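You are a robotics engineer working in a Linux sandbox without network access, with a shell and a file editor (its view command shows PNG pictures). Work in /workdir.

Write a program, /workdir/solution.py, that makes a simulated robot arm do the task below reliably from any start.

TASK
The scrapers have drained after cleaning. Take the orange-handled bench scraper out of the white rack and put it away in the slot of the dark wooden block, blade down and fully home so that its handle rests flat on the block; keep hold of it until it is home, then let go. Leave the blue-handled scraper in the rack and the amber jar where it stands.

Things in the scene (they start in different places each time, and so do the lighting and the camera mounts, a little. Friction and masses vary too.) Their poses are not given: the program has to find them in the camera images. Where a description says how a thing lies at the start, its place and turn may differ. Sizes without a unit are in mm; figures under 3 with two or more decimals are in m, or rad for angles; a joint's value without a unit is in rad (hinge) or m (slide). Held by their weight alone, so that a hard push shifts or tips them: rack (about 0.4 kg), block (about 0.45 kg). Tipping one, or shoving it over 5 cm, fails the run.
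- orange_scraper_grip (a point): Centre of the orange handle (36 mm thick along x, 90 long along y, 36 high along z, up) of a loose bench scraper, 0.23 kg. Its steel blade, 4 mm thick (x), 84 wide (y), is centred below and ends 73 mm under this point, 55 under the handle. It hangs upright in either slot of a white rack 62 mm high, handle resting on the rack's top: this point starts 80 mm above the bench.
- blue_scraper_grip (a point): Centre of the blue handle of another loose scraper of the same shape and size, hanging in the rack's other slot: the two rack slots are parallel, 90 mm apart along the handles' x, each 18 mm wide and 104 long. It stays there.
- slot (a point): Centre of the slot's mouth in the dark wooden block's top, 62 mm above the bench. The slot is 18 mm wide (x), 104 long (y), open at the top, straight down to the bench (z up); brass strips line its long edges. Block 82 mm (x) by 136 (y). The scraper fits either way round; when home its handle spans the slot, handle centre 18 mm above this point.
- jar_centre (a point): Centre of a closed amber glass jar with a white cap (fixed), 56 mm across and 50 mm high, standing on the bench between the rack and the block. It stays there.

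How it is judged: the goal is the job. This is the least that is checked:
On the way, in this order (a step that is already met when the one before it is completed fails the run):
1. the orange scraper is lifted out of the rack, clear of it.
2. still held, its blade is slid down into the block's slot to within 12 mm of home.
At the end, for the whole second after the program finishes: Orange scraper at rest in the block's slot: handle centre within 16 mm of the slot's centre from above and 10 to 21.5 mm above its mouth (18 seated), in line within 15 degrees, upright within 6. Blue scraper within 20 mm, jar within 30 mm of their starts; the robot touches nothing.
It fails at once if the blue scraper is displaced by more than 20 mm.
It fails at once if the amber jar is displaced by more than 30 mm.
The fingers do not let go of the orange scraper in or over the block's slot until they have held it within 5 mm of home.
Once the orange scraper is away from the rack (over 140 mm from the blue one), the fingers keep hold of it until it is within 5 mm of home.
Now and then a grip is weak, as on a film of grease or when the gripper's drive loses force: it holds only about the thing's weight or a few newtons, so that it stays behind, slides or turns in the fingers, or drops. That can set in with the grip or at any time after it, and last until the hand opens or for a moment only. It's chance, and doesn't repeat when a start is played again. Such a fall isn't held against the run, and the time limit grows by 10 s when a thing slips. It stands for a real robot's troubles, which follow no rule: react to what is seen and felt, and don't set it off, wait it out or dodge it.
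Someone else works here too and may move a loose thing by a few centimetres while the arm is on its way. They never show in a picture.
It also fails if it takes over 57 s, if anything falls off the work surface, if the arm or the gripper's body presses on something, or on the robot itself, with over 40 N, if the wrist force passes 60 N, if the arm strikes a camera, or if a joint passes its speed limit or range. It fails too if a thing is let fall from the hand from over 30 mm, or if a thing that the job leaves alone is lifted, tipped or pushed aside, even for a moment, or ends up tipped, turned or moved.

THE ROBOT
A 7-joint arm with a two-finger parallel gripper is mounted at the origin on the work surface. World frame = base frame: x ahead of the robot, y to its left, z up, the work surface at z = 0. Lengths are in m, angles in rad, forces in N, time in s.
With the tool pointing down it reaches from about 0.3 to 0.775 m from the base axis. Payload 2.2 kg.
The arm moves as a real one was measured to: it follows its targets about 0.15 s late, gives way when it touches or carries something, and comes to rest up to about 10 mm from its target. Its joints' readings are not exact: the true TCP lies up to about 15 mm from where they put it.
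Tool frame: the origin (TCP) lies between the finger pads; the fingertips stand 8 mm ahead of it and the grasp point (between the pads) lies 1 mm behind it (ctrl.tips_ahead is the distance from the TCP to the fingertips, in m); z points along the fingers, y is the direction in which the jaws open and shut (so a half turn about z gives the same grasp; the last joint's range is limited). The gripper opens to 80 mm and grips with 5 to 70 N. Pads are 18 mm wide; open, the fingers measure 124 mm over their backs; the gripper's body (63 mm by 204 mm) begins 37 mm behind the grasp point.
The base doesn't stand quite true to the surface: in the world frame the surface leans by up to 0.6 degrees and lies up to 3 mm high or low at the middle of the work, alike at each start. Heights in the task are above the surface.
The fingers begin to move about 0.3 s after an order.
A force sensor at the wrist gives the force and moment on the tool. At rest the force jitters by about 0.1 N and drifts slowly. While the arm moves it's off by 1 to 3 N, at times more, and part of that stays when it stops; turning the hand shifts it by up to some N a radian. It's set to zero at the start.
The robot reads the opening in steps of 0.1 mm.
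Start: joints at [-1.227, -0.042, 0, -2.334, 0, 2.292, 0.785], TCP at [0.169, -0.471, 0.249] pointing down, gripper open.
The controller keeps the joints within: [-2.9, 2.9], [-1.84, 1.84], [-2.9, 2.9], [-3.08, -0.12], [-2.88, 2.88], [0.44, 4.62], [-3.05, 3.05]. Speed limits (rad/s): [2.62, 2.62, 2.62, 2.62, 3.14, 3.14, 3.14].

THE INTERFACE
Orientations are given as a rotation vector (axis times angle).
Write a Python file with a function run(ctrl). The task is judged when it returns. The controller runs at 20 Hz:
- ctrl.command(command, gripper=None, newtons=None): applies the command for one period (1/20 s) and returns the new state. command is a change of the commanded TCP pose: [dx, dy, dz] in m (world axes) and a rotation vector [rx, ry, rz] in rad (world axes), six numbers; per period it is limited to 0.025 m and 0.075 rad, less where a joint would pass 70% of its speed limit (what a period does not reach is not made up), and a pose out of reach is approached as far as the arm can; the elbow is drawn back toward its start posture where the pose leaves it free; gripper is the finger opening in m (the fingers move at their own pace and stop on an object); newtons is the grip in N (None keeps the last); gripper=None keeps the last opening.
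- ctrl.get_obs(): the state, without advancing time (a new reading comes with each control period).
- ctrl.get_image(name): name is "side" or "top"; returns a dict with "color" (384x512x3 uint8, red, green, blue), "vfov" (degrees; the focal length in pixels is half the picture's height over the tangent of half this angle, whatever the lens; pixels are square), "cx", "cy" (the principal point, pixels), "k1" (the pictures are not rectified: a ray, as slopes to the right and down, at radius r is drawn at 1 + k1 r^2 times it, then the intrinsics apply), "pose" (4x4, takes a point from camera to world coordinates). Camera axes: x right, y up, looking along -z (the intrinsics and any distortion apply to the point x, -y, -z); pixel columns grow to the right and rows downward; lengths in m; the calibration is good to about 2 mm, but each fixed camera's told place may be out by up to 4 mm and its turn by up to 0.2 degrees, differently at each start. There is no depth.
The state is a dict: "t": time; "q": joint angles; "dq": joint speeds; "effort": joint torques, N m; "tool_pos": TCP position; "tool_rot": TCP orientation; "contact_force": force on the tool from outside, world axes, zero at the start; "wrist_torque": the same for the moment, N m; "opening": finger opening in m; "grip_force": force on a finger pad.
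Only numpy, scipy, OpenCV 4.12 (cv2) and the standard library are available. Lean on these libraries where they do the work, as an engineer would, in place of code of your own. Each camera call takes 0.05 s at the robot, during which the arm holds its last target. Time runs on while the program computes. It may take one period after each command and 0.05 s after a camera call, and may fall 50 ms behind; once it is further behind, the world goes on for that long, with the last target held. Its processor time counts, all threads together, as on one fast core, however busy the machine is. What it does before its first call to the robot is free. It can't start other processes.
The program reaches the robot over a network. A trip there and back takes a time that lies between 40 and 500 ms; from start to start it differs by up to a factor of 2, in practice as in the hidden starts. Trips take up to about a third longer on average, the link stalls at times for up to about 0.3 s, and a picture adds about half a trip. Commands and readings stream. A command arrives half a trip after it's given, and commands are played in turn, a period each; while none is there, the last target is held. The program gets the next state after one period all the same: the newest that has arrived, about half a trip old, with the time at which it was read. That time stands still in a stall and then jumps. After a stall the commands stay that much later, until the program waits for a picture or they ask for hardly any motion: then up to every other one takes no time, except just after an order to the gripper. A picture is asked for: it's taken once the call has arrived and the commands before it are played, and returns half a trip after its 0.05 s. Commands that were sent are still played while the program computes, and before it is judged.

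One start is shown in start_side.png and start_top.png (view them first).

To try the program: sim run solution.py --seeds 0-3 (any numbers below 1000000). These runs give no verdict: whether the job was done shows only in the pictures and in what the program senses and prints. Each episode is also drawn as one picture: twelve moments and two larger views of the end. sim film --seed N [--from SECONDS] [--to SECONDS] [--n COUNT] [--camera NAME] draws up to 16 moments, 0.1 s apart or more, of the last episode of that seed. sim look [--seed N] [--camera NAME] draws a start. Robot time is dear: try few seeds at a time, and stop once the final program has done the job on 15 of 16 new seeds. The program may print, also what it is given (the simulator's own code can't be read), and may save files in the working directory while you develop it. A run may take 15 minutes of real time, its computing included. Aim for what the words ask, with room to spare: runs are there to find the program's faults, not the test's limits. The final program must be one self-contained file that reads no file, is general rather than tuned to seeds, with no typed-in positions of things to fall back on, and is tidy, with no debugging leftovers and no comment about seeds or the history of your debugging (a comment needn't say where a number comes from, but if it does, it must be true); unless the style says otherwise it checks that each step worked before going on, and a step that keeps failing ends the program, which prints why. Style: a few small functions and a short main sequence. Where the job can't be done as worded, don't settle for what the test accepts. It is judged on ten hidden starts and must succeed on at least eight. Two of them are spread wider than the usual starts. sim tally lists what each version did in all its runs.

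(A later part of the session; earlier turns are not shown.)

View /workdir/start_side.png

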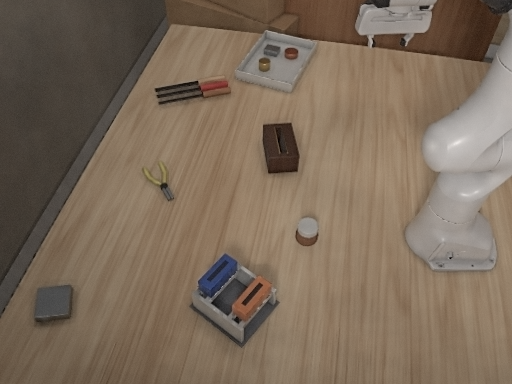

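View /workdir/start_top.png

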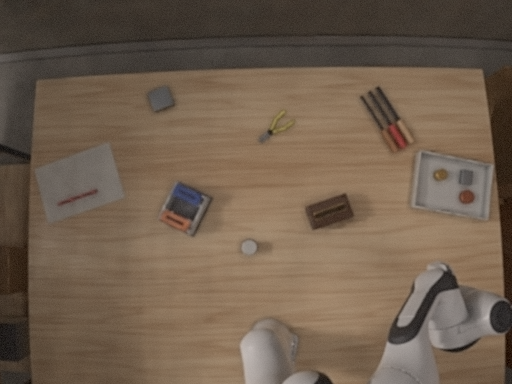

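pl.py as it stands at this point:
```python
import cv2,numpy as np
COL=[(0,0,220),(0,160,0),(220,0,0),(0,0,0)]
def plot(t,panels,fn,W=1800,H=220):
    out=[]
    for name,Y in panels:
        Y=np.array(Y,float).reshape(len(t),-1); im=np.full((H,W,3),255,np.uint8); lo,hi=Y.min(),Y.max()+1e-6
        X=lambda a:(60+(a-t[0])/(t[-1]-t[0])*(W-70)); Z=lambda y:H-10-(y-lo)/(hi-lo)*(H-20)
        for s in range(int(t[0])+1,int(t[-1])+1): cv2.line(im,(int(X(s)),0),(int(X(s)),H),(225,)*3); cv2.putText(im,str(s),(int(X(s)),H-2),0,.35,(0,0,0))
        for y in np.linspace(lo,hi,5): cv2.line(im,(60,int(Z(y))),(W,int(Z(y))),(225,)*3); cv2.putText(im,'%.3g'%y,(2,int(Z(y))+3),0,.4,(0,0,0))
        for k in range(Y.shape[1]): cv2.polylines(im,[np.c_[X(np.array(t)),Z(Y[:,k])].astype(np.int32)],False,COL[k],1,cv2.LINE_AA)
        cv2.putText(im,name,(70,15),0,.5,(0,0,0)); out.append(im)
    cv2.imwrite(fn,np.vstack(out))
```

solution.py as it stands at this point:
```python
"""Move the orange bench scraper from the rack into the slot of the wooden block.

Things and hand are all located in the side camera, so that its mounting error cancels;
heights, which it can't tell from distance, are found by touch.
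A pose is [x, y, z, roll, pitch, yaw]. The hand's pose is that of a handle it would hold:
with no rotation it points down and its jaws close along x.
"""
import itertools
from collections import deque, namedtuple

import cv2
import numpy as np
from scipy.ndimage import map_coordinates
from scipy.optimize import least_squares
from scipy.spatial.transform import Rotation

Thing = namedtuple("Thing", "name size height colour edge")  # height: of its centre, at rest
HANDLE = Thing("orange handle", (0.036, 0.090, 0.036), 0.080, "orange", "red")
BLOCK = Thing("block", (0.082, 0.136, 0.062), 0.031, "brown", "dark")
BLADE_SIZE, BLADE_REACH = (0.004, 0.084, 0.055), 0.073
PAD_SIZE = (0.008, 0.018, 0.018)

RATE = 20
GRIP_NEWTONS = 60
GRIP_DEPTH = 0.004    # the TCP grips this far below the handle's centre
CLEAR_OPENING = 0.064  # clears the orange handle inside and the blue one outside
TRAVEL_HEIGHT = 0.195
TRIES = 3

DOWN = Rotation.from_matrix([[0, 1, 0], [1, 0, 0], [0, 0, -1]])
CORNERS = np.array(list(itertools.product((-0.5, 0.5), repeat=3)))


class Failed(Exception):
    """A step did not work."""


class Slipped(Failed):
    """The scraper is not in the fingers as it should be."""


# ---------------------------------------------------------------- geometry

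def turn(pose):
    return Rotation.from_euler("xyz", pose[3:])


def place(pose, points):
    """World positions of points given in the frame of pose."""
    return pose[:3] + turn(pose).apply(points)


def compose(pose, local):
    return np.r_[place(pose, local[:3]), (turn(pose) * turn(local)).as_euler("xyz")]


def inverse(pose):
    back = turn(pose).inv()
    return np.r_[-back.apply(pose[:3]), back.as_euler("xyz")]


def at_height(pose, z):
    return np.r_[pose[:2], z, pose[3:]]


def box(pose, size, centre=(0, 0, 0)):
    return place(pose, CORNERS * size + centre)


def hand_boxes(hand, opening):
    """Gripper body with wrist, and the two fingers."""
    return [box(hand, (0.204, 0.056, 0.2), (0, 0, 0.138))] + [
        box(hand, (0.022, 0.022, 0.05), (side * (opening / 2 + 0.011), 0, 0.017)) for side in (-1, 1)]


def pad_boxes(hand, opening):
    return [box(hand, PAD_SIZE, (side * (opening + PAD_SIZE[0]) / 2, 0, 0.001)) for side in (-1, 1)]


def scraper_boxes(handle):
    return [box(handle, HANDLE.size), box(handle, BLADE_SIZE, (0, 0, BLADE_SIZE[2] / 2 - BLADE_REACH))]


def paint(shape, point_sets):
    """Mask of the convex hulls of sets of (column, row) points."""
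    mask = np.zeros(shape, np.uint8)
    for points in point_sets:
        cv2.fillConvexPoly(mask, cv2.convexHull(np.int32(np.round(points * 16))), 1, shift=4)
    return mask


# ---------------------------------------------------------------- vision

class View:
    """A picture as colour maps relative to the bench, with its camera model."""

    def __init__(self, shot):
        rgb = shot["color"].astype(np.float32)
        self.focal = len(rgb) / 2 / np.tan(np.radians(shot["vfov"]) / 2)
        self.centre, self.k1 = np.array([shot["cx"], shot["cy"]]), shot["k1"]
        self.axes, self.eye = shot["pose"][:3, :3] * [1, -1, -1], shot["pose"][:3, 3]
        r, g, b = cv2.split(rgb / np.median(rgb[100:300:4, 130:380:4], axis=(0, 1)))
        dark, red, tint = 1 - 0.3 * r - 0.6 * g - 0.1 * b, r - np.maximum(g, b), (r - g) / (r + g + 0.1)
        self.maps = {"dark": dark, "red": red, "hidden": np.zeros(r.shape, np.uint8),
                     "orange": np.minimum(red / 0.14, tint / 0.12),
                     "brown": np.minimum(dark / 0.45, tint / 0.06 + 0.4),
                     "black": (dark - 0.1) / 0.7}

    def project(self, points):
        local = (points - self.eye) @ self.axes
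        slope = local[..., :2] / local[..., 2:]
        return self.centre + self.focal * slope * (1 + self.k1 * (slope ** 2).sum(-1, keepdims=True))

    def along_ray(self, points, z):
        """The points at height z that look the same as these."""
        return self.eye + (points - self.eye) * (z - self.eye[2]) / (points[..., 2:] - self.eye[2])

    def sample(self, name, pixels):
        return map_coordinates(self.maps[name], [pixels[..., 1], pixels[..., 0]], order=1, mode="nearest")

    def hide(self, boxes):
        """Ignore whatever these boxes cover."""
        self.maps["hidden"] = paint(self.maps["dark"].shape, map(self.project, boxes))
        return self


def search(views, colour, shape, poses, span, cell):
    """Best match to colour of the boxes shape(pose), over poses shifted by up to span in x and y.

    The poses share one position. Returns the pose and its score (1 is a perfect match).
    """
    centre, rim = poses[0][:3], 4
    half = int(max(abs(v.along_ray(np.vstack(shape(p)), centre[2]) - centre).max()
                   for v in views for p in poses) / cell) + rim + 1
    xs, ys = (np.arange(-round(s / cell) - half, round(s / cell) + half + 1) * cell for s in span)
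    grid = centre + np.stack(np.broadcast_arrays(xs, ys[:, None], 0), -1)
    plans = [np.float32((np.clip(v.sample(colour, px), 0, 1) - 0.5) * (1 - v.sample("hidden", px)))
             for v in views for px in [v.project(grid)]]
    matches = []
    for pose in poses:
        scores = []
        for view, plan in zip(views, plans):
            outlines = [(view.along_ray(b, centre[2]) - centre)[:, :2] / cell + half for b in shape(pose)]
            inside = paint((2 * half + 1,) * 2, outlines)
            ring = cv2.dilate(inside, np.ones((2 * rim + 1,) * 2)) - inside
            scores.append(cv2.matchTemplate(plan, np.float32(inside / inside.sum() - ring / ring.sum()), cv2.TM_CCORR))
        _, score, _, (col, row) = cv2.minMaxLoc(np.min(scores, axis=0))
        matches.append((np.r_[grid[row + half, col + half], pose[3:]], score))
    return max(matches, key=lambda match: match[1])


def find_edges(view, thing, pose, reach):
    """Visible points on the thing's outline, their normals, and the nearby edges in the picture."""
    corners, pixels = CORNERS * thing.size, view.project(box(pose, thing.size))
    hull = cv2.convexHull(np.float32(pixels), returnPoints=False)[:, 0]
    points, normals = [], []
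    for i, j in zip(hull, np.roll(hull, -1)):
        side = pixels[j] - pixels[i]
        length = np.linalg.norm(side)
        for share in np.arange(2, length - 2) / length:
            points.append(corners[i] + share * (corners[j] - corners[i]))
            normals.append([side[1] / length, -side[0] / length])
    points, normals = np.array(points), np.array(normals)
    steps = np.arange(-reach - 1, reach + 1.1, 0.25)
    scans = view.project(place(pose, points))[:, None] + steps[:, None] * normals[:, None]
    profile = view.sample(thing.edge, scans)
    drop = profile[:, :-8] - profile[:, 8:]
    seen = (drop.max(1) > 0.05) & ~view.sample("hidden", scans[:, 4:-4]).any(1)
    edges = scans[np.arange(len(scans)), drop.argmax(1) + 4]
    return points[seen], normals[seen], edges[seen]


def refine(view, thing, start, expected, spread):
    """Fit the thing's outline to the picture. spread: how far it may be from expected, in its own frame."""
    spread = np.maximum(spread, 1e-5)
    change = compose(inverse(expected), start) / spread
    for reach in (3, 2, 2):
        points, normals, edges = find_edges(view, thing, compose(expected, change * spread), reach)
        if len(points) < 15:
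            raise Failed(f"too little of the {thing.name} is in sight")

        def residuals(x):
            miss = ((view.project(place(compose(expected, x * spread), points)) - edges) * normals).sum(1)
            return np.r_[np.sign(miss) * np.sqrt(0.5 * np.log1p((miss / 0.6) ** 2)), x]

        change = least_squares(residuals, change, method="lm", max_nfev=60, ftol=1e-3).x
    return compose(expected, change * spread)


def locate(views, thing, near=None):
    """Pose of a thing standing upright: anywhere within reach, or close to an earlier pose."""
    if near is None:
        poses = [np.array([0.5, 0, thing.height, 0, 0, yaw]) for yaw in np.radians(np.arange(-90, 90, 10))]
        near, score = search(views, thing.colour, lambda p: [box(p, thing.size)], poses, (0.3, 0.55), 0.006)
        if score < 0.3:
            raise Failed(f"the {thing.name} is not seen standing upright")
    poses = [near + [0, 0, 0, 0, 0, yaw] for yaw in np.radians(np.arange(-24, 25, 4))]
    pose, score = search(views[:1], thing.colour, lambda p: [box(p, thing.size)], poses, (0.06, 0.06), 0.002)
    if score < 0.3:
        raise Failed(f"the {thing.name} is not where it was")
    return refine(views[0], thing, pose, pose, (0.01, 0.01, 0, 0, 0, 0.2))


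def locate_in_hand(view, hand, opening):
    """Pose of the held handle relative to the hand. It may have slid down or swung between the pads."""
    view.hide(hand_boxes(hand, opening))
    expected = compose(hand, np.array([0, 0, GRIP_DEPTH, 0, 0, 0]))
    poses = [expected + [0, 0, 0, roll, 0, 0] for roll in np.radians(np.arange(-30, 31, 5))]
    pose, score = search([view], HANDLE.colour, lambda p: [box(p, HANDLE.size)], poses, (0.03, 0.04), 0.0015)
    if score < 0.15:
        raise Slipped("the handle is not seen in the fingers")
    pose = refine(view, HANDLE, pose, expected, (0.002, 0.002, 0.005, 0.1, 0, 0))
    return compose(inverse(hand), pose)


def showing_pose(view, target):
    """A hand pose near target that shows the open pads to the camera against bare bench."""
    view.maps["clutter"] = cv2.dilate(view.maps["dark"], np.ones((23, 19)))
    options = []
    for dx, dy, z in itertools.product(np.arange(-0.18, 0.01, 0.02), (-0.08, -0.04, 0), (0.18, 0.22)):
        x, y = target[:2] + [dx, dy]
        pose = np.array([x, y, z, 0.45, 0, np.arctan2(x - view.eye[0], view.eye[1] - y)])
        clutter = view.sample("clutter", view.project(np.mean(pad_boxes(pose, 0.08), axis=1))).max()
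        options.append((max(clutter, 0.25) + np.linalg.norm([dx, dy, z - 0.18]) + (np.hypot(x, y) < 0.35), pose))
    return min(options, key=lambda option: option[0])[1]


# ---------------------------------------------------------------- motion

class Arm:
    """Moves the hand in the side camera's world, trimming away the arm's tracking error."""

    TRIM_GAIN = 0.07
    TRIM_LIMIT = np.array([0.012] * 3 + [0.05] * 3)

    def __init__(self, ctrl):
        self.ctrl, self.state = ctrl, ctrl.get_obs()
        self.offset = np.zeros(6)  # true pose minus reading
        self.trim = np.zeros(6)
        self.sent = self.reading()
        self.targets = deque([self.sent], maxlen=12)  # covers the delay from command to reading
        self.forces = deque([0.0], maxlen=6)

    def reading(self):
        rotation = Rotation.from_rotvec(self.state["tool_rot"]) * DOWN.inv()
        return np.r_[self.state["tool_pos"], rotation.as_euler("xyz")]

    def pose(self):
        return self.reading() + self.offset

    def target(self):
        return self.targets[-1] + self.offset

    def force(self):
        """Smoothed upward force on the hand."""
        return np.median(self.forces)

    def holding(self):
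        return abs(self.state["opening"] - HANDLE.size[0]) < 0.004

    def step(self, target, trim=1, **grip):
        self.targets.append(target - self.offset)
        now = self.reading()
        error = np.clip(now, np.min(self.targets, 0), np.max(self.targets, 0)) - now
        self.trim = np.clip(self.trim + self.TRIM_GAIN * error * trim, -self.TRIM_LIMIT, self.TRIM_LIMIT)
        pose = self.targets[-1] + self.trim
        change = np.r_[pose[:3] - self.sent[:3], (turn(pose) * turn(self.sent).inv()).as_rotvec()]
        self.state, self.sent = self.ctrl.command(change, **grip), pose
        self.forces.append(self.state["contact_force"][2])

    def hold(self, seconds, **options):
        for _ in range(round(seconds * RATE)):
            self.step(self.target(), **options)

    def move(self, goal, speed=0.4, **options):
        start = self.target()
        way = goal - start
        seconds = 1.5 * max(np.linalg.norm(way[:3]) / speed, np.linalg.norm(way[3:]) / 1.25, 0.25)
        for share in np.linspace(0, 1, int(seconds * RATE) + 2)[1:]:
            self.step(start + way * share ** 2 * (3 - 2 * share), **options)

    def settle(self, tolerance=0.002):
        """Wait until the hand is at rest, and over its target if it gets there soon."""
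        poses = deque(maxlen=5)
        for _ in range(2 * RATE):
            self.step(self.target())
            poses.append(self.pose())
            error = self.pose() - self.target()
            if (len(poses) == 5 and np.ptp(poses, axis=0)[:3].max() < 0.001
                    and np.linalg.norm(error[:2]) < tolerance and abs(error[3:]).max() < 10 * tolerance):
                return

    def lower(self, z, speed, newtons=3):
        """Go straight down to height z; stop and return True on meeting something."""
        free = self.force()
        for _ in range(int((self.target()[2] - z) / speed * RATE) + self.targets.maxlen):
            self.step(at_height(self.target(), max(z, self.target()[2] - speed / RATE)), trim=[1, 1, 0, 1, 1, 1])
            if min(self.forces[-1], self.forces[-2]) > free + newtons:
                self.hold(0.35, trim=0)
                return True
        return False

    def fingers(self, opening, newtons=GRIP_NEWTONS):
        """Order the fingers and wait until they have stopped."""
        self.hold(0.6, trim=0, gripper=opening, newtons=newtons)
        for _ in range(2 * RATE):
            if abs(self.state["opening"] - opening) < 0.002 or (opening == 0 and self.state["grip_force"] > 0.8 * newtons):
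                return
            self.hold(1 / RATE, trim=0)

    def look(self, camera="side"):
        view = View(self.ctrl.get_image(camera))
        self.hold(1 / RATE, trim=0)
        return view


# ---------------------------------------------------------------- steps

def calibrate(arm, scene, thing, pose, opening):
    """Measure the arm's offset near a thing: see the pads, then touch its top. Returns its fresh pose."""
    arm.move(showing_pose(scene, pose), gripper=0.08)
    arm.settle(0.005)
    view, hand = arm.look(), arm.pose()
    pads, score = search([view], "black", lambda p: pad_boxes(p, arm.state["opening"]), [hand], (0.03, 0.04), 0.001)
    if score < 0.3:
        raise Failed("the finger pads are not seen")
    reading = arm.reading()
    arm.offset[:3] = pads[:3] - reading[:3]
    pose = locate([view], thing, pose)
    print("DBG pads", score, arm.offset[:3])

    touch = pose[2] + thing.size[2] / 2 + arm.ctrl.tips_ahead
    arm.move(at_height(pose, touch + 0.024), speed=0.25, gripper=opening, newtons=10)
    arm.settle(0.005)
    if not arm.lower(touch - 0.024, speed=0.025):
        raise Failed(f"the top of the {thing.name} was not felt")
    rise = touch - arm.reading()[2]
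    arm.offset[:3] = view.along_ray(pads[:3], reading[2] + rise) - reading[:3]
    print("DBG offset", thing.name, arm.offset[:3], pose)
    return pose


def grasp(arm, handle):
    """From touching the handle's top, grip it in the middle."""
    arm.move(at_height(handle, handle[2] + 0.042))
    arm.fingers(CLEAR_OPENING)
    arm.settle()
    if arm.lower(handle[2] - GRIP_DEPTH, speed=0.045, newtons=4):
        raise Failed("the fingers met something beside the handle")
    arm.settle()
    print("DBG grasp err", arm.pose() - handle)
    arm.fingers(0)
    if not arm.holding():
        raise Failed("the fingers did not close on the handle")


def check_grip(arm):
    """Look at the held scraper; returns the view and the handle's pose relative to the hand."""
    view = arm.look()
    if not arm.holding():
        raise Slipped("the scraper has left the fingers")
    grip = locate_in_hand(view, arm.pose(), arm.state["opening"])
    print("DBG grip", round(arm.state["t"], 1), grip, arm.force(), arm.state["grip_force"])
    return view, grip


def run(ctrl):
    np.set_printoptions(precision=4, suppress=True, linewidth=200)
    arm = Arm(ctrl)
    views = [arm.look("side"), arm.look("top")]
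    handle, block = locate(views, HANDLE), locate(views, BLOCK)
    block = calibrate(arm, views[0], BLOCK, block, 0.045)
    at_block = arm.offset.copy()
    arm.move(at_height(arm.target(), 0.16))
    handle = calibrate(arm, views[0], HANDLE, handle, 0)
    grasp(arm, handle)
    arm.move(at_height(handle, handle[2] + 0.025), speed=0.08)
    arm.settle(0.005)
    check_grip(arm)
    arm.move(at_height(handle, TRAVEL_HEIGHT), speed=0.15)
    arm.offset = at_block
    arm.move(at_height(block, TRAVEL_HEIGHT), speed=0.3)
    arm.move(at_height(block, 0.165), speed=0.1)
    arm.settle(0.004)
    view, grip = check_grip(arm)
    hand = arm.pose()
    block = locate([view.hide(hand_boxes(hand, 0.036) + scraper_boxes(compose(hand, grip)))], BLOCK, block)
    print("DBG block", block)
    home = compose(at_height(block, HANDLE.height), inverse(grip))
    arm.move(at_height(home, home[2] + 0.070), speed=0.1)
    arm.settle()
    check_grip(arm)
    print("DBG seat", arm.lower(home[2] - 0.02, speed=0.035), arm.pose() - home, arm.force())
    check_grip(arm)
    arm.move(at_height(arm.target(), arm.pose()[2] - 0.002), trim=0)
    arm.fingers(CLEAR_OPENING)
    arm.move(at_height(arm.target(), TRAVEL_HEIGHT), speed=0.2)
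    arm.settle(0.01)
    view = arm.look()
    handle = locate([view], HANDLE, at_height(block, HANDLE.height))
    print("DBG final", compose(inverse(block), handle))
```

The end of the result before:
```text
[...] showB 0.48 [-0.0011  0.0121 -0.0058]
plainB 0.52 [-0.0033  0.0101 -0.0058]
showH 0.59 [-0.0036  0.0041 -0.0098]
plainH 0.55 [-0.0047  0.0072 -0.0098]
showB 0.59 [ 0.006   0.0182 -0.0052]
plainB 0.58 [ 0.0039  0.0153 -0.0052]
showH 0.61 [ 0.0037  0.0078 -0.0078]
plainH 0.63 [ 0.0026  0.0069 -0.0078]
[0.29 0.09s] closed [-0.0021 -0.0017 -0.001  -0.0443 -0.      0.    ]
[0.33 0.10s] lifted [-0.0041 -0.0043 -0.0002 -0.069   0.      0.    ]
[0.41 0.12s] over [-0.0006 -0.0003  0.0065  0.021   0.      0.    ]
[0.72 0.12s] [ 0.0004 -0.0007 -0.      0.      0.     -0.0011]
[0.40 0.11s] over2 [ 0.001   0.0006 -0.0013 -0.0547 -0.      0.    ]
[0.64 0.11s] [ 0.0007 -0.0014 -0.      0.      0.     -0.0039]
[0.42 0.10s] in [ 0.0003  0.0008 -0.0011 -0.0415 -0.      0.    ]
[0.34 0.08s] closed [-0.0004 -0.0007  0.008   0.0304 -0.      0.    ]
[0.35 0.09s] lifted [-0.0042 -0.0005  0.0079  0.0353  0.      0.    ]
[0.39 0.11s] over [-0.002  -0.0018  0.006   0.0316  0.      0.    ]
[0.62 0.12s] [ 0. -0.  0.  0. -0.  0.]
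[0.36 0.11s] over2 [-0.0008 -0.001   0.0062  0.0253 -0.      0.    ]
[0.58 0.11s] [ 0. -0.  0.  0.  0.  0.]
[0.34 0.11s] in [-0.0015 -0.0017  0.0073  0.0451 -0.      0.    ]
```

```bash
cd /workdir; python3 - <<'E'
s=open('solution.py').read()
s=s.replace('''        def residuals(x):
            miss =''','''        def residuals(step):
            x = change + step
            miss =''').replace('change = least_squares(residuals, change, method="lm", max_nfev=60, ftol=1e-3).x','change = change + least_squares(residuals, np.zeros(6), method="lm", max_nfev=60, ftol=1e-3).x')
s=s.replace('''        x, y = target[:2] + [dx, dy]
        pose = np.array([x, y, z, 0.45, 0, np.arctan2(x - view.eye[0], view.eye[1] - y)])
''','''        x, y = target[:2] + [dx, dy]
        sight = [x, y, z] - view.eye
        steepness = np.arctan2(-sight[2], np.hypot(*sight[:2]))
        pose = np.array([x, y, z, max(steepness - 0.7, 0), 0, np.arctan2(sight[0], -sight[1])])
''')
open('solution.py','w').write(s)
E
OMP_NUM_THREADS=1 python3 t2.py | grep -v -e show -e plain; cat solution.py tail.py > dev.py; sim run dev.py --seeds 0-3
```

```text
[0.61 0.05s] [0.77 0.12s] [0.77 0.12s] [0.5376 0.1989 0.4509] [-0.0002  0.0003  0.0002] 0.22 [-0.   -0.04  0.1 ]
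[0.62 0.07s] [0.74 0.17s] [0.74 0.17s] [ 0.5349 -0.3337 -0.4273] [-0.      0.0001  0.0018] 0.28 [-0.04   0.     0.149]
[0.66 0.06s] [0.75 0.12s] [0.75 0.12s] [ 0.6492  0.1629 -0.4529] [ 0.0001  0.0001 -0.0007] 0.23 [-0.02 -0.08  0.1 ]
[0.74 0.07s] [0.76 0.17s] [0.77 0.17s] [ 0.5273 -0.218   0.436 ] [-0.      0.     -0.0005] 0.29 [-0.04   0.     0.149]
[0.70 0.06s] [0.77 0.10s] [0.76 0.12s] [ 0.5209  0.1873 -0.2459] [-0.0001  0.      0.0074] 0.21 [-0.   -0.04  0.1 ]
[0.55 0.06s] [0.62 0.18s] [0.64 0.16s] [ 0.6006 -0.2413 -0.1347] [0.0001 0.0001 0.0031] 0.29 [-0.    -0.04   0.189]
[0.71 0.06s] [0.72 0.12s] [0.72 0.12s] [0.6211 0.0865 0.0885] [-0.0003  0.0001 -0.0047] 0.23 [-0.04 -0.04  0.1 ]
[0.62 0.07s] [0.61 0.17s] [0.62 0.18s] [ 0.6273 -0.3097 -0.2558] [-0.0001 -0.0001 -0.0031] 0.28 [-0.    -0.04   0.149]
[0.71 0.06s] [0.78 0.12s] [0.78 0.12s] [ 0.6212  0.1023 -0.4224] [ 0.     -0.0001 -0.0009] 0.22 [-0.   0.   0.1]
[0.62 0.07s] [0.60 0.16s] [0.61 0.17s] [ 0.627  -0.3248  0.5644] [ 0.0003 -0.0004  0.0001] 0.29 [-0.    -0.04   0.149]
[0.64 0.06s] [0.73 0.11s] [0.74 0.12s] [ 0.6412  0.2435 -0.439 ] [0.0001 0.0001 0.0021] 0.22 [-0.02  0.    0.1 ]
[0.70 0.07s] [0.68 0.17s] [0.69 0.17s] [ 0.5955 -0.1222  0.5656] [-0.     -0.0002  0.0011] 0.28 [-0.     0.     0.149]
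[0.63 0.06s] [0.71 0.11s] [0.72 0.12s] [ 0.535   0.1746 -0.1615] [-0.0002  0.0001  0.0043] 0.22 [-0.   -0.04  0.14]
[0.55 0.06s] [0.72 0.16s] [0.72 0.18s] [ 0.6381 -0.2255 -0.545 ] [-0.0001 -0.0001  0.001 ] 0.27 [-0.    -0.08   0.189]
[0.59 0.05s] [0.71 0.12s] [0.71 0.12s] [0.4661 0.2775 0.2645] [-0.0001 -0.0002 -0.0014] 0.21 [-0.   -0.04  0.1 ]
[0.72 0.06s] [0.70 0.16s] [0.71 0.17s] [ 0.4794 -0.1618 -0.2946] [-0.     -0.0001  0.0004] 0.26 [-0.     0.     0.149]
[0.64 0.06s] [0.69 0.12s] [0.69 0.12s] [ 0.6077  0.1871 -0.2571] [0.0002 0.0004 0.0094] 0.22 [-0.   0.   0.1]
[0.68 0.07s] [0.74 0.16s] [0.74 0.11s] [ 0.5436 -0.2862  0.5966] [-0.0001  0.     -0.0002] 0.25 [-0.04   0.     0.149]
[0.67 0.03s] [0.79 0.08s] [0.79 0.11s] [0.5579 0.3058 0.2712] [ 0.     -0.0003  0.0033] 0.14 [-0.   -0.04  0.1 ]
[0.69 0.06s] [0.70 0.15s] [0.70 0.15s] [ 0.6092 -0.0503 -0.2144] [ 0.     -0.      0.0005] 0.25 [-0.     0.     0.149]
[0.70 0.05s] [0.75 0.11s] [0.75 0.11s] [ 0.6637  0.154  -0.3085] [ 0.0001 -0.     -0.0029] 0.20 [-0.   -0.04  0.14]
[0.65 0.06s] [0.72 0.16s] [0.73 0.16s] [ 0.6086 -0.2143 -0.425 ] [-0.     -0.      0.0008] 0.25 [-0.    -0.08   0.189]
[0.61 0.05s] [0.81 0.10s] [0.81 0.10s] [ 0.5512  0.3354 -0.5179] [ 0.0001  0.0001 -0.0005] 0.19 [-0.12 -0.04  0.14]
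[0.64 0.06s] [0.62 0.16s] [0.62 0.16s] [ 0.5939 -0.1919  0.206 ] [-0.     -0.      0.0017] 0.25 [-0.08   0.     0.149]
[0.29 0.12s] closed [-0.0021 -0.0017 -0.001  -0.0443 -0.      0.    ]
[0.33 0.12s] lifted [-0.0041 -0.0043 -0.0002 -0.069   0.      0.    ]
[0.41 0.15s] over [-0.0006 -0.0003  0.0065  0.021   0.      0.    ]
[0.72 0.15s] [ 0.0004 -0.0007 -0.      0.      0.     -0.0011]
[0.40 0.14s] over2 [ 0.001   0.0006 -0.0013 -0.0547 -0.      0.    ]
[0.64 0.16s] [ 0.0007 -0.0014 -0.      0.      0.     -0.0039]
[0.42 0.14s] in [ 0.0003  0.0008 -0.0011 -0.0415 -0.      0.    ]
[0.34 0.12s] closed [-0.0004 -0.0007  0.008   0.0304 -0.      0.    ]
[0.35 0.12s] lifted [-0.0042 -0.0005  0.0079  0.0353  0.      0.    ]
[0.39 0.14s] over [-0.002  -0.0018  0.006   0.0316  0.      0.    ]
[0.62 0.11s] [ 0.0003 -0.0006 -0.      0.     -0.      0.02  ]
[0.36 0.12s] over2 [-0.0008 -0.001   0.0062  0.0253 -0.      0.    ]
[0.58 0.11s] [ 0.0003 -0.0008 -0.      0.     -0.      0.0157]
[0.34 0.11s] in [-0.0015 -0.0017  0.0073  0.0451 -0.      0.    ]
seed 0: ran (40.36 s, 0.19 s of it while the program computed)
  peaks (forces smoothed over 0.04 s; joint_speed as a share of its limit): {'wrist_N': 16.45, 'joint_speed': 0.43}
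  printed:
    DBG pads 0.45446935296058655 [-0.006  0.016  0.   ]
    DBG offset block [-0.0053  0.0107 -0.0043] [ 0.5272 -0.2179  0.031   0.      0.      0.4366]
    DBG pads 0.5540067553520203 [-0.0073  0.0097 -0.0043]
    DBG offset orange handle [-0.0058  0.0061 -0.0085] [ 0.6488  0.1629  0.08   -0.     -0.     -0.4682]
    DBG grasp err [ 0.0008  0.     -0.0048 -0.0006 -0.0014  0.0002]
    DBG grip 24.7 [-0.0026 -0.0021  0.0011 -0.0361  0.      0.    ] -2.4566898189427167 59.83183443546295
    DBG grip 30.8 [ 0.001  -0.0008  0.0075  0.0377  0.     -0.    ] -2.0249396988007247 59.831162095069885
    DBG block [ 0.5281 -0.2188  0.031   0.      0.      0.4285]
    DBG grip 32.5 [ 0.0006 -0.0007  0.0077  0.0421  0.     -0.    ] -1.8529755644145691 59.83264088630676
    DBG seat True [-0.0005  0.0001  0.0024 -0.0019  0.0004 -0.0003] 11.592967892198468
    DBG grip 35.7 [-0.0032  0.0011  0.0025 -0.0141  0.      0.    ] 13.370459485767476 59.74212169647217
    DBG final [-0.0075  0.002   0.049  -0.      0.      0.1682]
    d/r218944287.pkl
seed 1: ran (22.33 s, 0.22 s of it while the program computed)
  peaks (forces smoothed over 0.04 s; joint_speed as a share of its limit): {'wrist_N': 15.27, 'joint_speed': 0.32}
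  printed:
    DBG pads 0.531848132610321 [-0.003  0.017  0.   ]
    DBG offset block [-0.0023  0.0116 -0.004 ] [ 0.535  -0.3336  0.031   0.     -0.     -0.4268]
    DBG pads 0.5869448184967041 [-0.0053  0.0066 -0.004 ]
    DBG offset orange handle [-0.0044  0.0038 -0.0076] [ 0.5372  0.1997  0.08    0.     -0.      0.4494]
    Traceback (most recent call last):
      File "/workdir/dev.py", line 420, in run
        try: _run(spy)
             ~~~~^^^^^
      File "/workdir/dev.py", line 379, in run
        grasp(arm, handle)
        ~~~~~^^^^^^^^^^^^^
      File "/workdir/dev.py", line 352, in grasp
        raise Failed("the fingers met something beside the handle")
    program.Failed: the fingers met something beside the handle
    
    d/r218917381.pkl
seed 2: ran (41.2 s, 0.23 s of it while the program computed)
  peaks (forces smoothed over 0.04 s; joint_speed as a share of its limit): {'wrist_N': 15.08, 'joint_speed': 0.4}; upsets: ['block was moved 19 mm at 3.8 s']
  printed:
    DBG pads 0.5933324098587036 [0.003 0.023 0.   ]
    DBG offset block [ 0.0046  0.0167 -0.0047] [ 0.6436 -0.3334  0.031   0.     -0.      0.5606]
    DBG pads 0.6142842173576355 [ 0.0006  0.0117 -0.0047]
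    DBG offset orange handle [ 0.0016  0.0094 -0.0074] [ 0.6211  0.1026  0.08    0.     -0.     -0.4181]
    DBG grasp err [ 0.     -0.0001  0.004  -0.0005 -0.0019 -0.    ]
    DBG grip 25.5 [-0.0025 -0.0017  0.0013 -0.0049  0.      0.    ] -2.816238191403314 59.88803029060364
    DBG grip 31.7 [ 0.0009  0.0001  0.0005 -0.0602  0.     -0.    ] -2.85303561136063 59.88749921321869
    DBG block [ 0.6441 -0.3344  0.031   0.     -0.      0.5619]
    DBG grip 34.2 [-0.0022  0.0013 -0.0015 -0.0516  0.      0.    ] -2.7469873259217295 59.88802134990692
    DBG seat True [-0.0009  0.0004  0.0331  0.0182  0.0083  0.0012] -3.0338831704464164
    DBG grip 36.0 [-0.0002  0.0009 -0.0027 -0.0511 -0.      0.    ] -3.0338831704464164 59.88765835762024
    DBG final [ 0.0058 -0.0055  0.049   0.      0.      0.4876]
    d/r218949229.pkl
seed 3: ran (41.65 s, 0.29 s of it while the program computed)
  peaks (forces smoothed over 0.04 s; joint_speed as a share of its limit): {'wrist_N': 13.58, 'joint_speed': 0.35}; upsets: ['block was moved 25 mm at 3.0 s']
  printed:
    DBG pads 0.5726004242897034 [-0.004  0.014  0.   ]
    DBG offset block [-0.0022  0.0072 -0.0048] [ 0.6147 -0.2877  0.031   0.     -0.     -0.2549]
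    DBG pads 0.6097612380981445 [-0.0042  0.0042 -0.0048]
    DBG offset orange handle [-0.0034  0.0018 -0.0074] [0.6201 0.0872 0.08   0.     0.     0.0921]
    DBG grasp err [ 0.0005  0.0004 -0.0042  0.001  -0.0001 -0.0003]
    DBG grip 25.0 [-0.0034 -0.0008  0.0031 -0.0201  0.      0.    ] -2.595639564951917 57.9247909784317
    DBG grip 30.7 [ 0.0029  0.0016  0.0052 -0.0439  0.     -0.    ] -2.541931582589414 57.9251092672348
    DBG block [ 0.6154 -0.2883  0.031   0.     -0.     -0.2524]
    DBG grip 33.6 [ 0.0006  0.0001  0.0059  0.0559 -0.     -0.    ] -2.4497644144551325 57.92739450931549
    DBG seat True [ 0.0003 -0.0002 -0.0037  0.0014 -0.0052 -0.0011] 5.548988091590507
    DBG grip 36.7 [ 0.0012  0.0002  0.0073  0.0306  0.     -0.    ] 5.548988091590507 57.92558237742924
    DBG final [ 0.0008 -0.0034  0.049  -0.     -0.     -0.0315]
    d/r218962656.pkl
seed 0 drawn, picture: /workdir/pics/film_22_0.png
seed 1 drawn, picture: /workdir/pics/film_22_1.png
seed 2 drawn, picture: /workdir/pics/film_22_2.png
seed 3 drawn, picture: /workdir/pics/film_22_3.png
4 run
```

```bash
cd /workdir; cat > p2.py <<'E'
from solution import *
from pl import *
import sys,pickle
def rd(o): return np.r_[o['tool_pos'],(Rotation.from_rotvec(o['tool_rot'])*DOWN.inv()).as_euler('xyz')]
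if __name__=='__main__':
 for k,f in enumerate(sys.argv[1:]):
  log,shots=pickle.load(open(f,'rb'))
  t=[l[2]['t'] for l in log]; C=np.array([l[0] for l in log]); P=np.array([rd(l[2]) for l in log]); g=lambda n:np.array([l[2][n] for l in log])
  plot(t,[('z',np.c_[C[:,2],P[:,2]]),('err',np.clip((P-C)[:,:3]*1e3,-12,12)),('rerr',np.clip((P-C)[:,3:]*1e3,-40,40)),('F',g('contact_force')),('T',g('wrist_torque')),('open/grip',np.c_[g('opening')*1e3,g('grip_force')])],f'z{k}.png')
E
python3 p2.py d/r218917381.pkl d/r218949229.pkl
cat > z5.py <<'E'
from p2 import *
rows=[]
for f in sys.argv[1:]:
  log,shots=pickle.load(open(f,'rb')); T=[]
  for n,sh,i in shots[4:]:
    tg,off,o=log[min(i,len(log)-1)]; hand=rd(o)+off; v=View(sh); r=32; K=6
    try: g=locate_in_hand(v,hand,.036) if abs(o['opening']-.036)<.004 else None
    except Failed: g=None
    c=v.project(hand[:3] if g is not None else np.r_[hand[:2],.08]).round().astype(int)+[0,12]
    im=cv2.copyMakeBorder(sh['color'][:,:,::-1],r,r,r,r,0)[c[1]:c[1]+2*r,c[0]:c[0]+2*r]
    im=cv2.resize(im,None,fx=K,fy=K,interpolation=cv2.INTER_CUBIC); X=lambda p:((p-c+r+.5)*K).astype(np.int32)
    if g is not None:
        P=compose(hand,g)
        for b in scraper_boxes(P): cv2.polylines(im,[cv2.convexHull(X(v.project(b)))],True,(255,255,0),1)
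        for e in find_edges(v,HANDLE,P,2)[2]: cv2.circle(im,tuple(map(int,X(e))),1,(0,255,0),-1)
    cv2.putText(im,'%.1f'%o['t'],(5,20),0,.6,(0,0,255),2); T.append(im)
  T=T[-5:]; rows.append(np.hstack(T+[T[0]*0]*(5-len(T))))
cv2.imwrite('z.png',np.vstack(rows))
E
python3 z5.py d/r218944287.pkl d/r218949229.pkl d/r218962656.pkl
```

View /workdir/z0.png

View /workdir/z1.png

View /workdir/z.png

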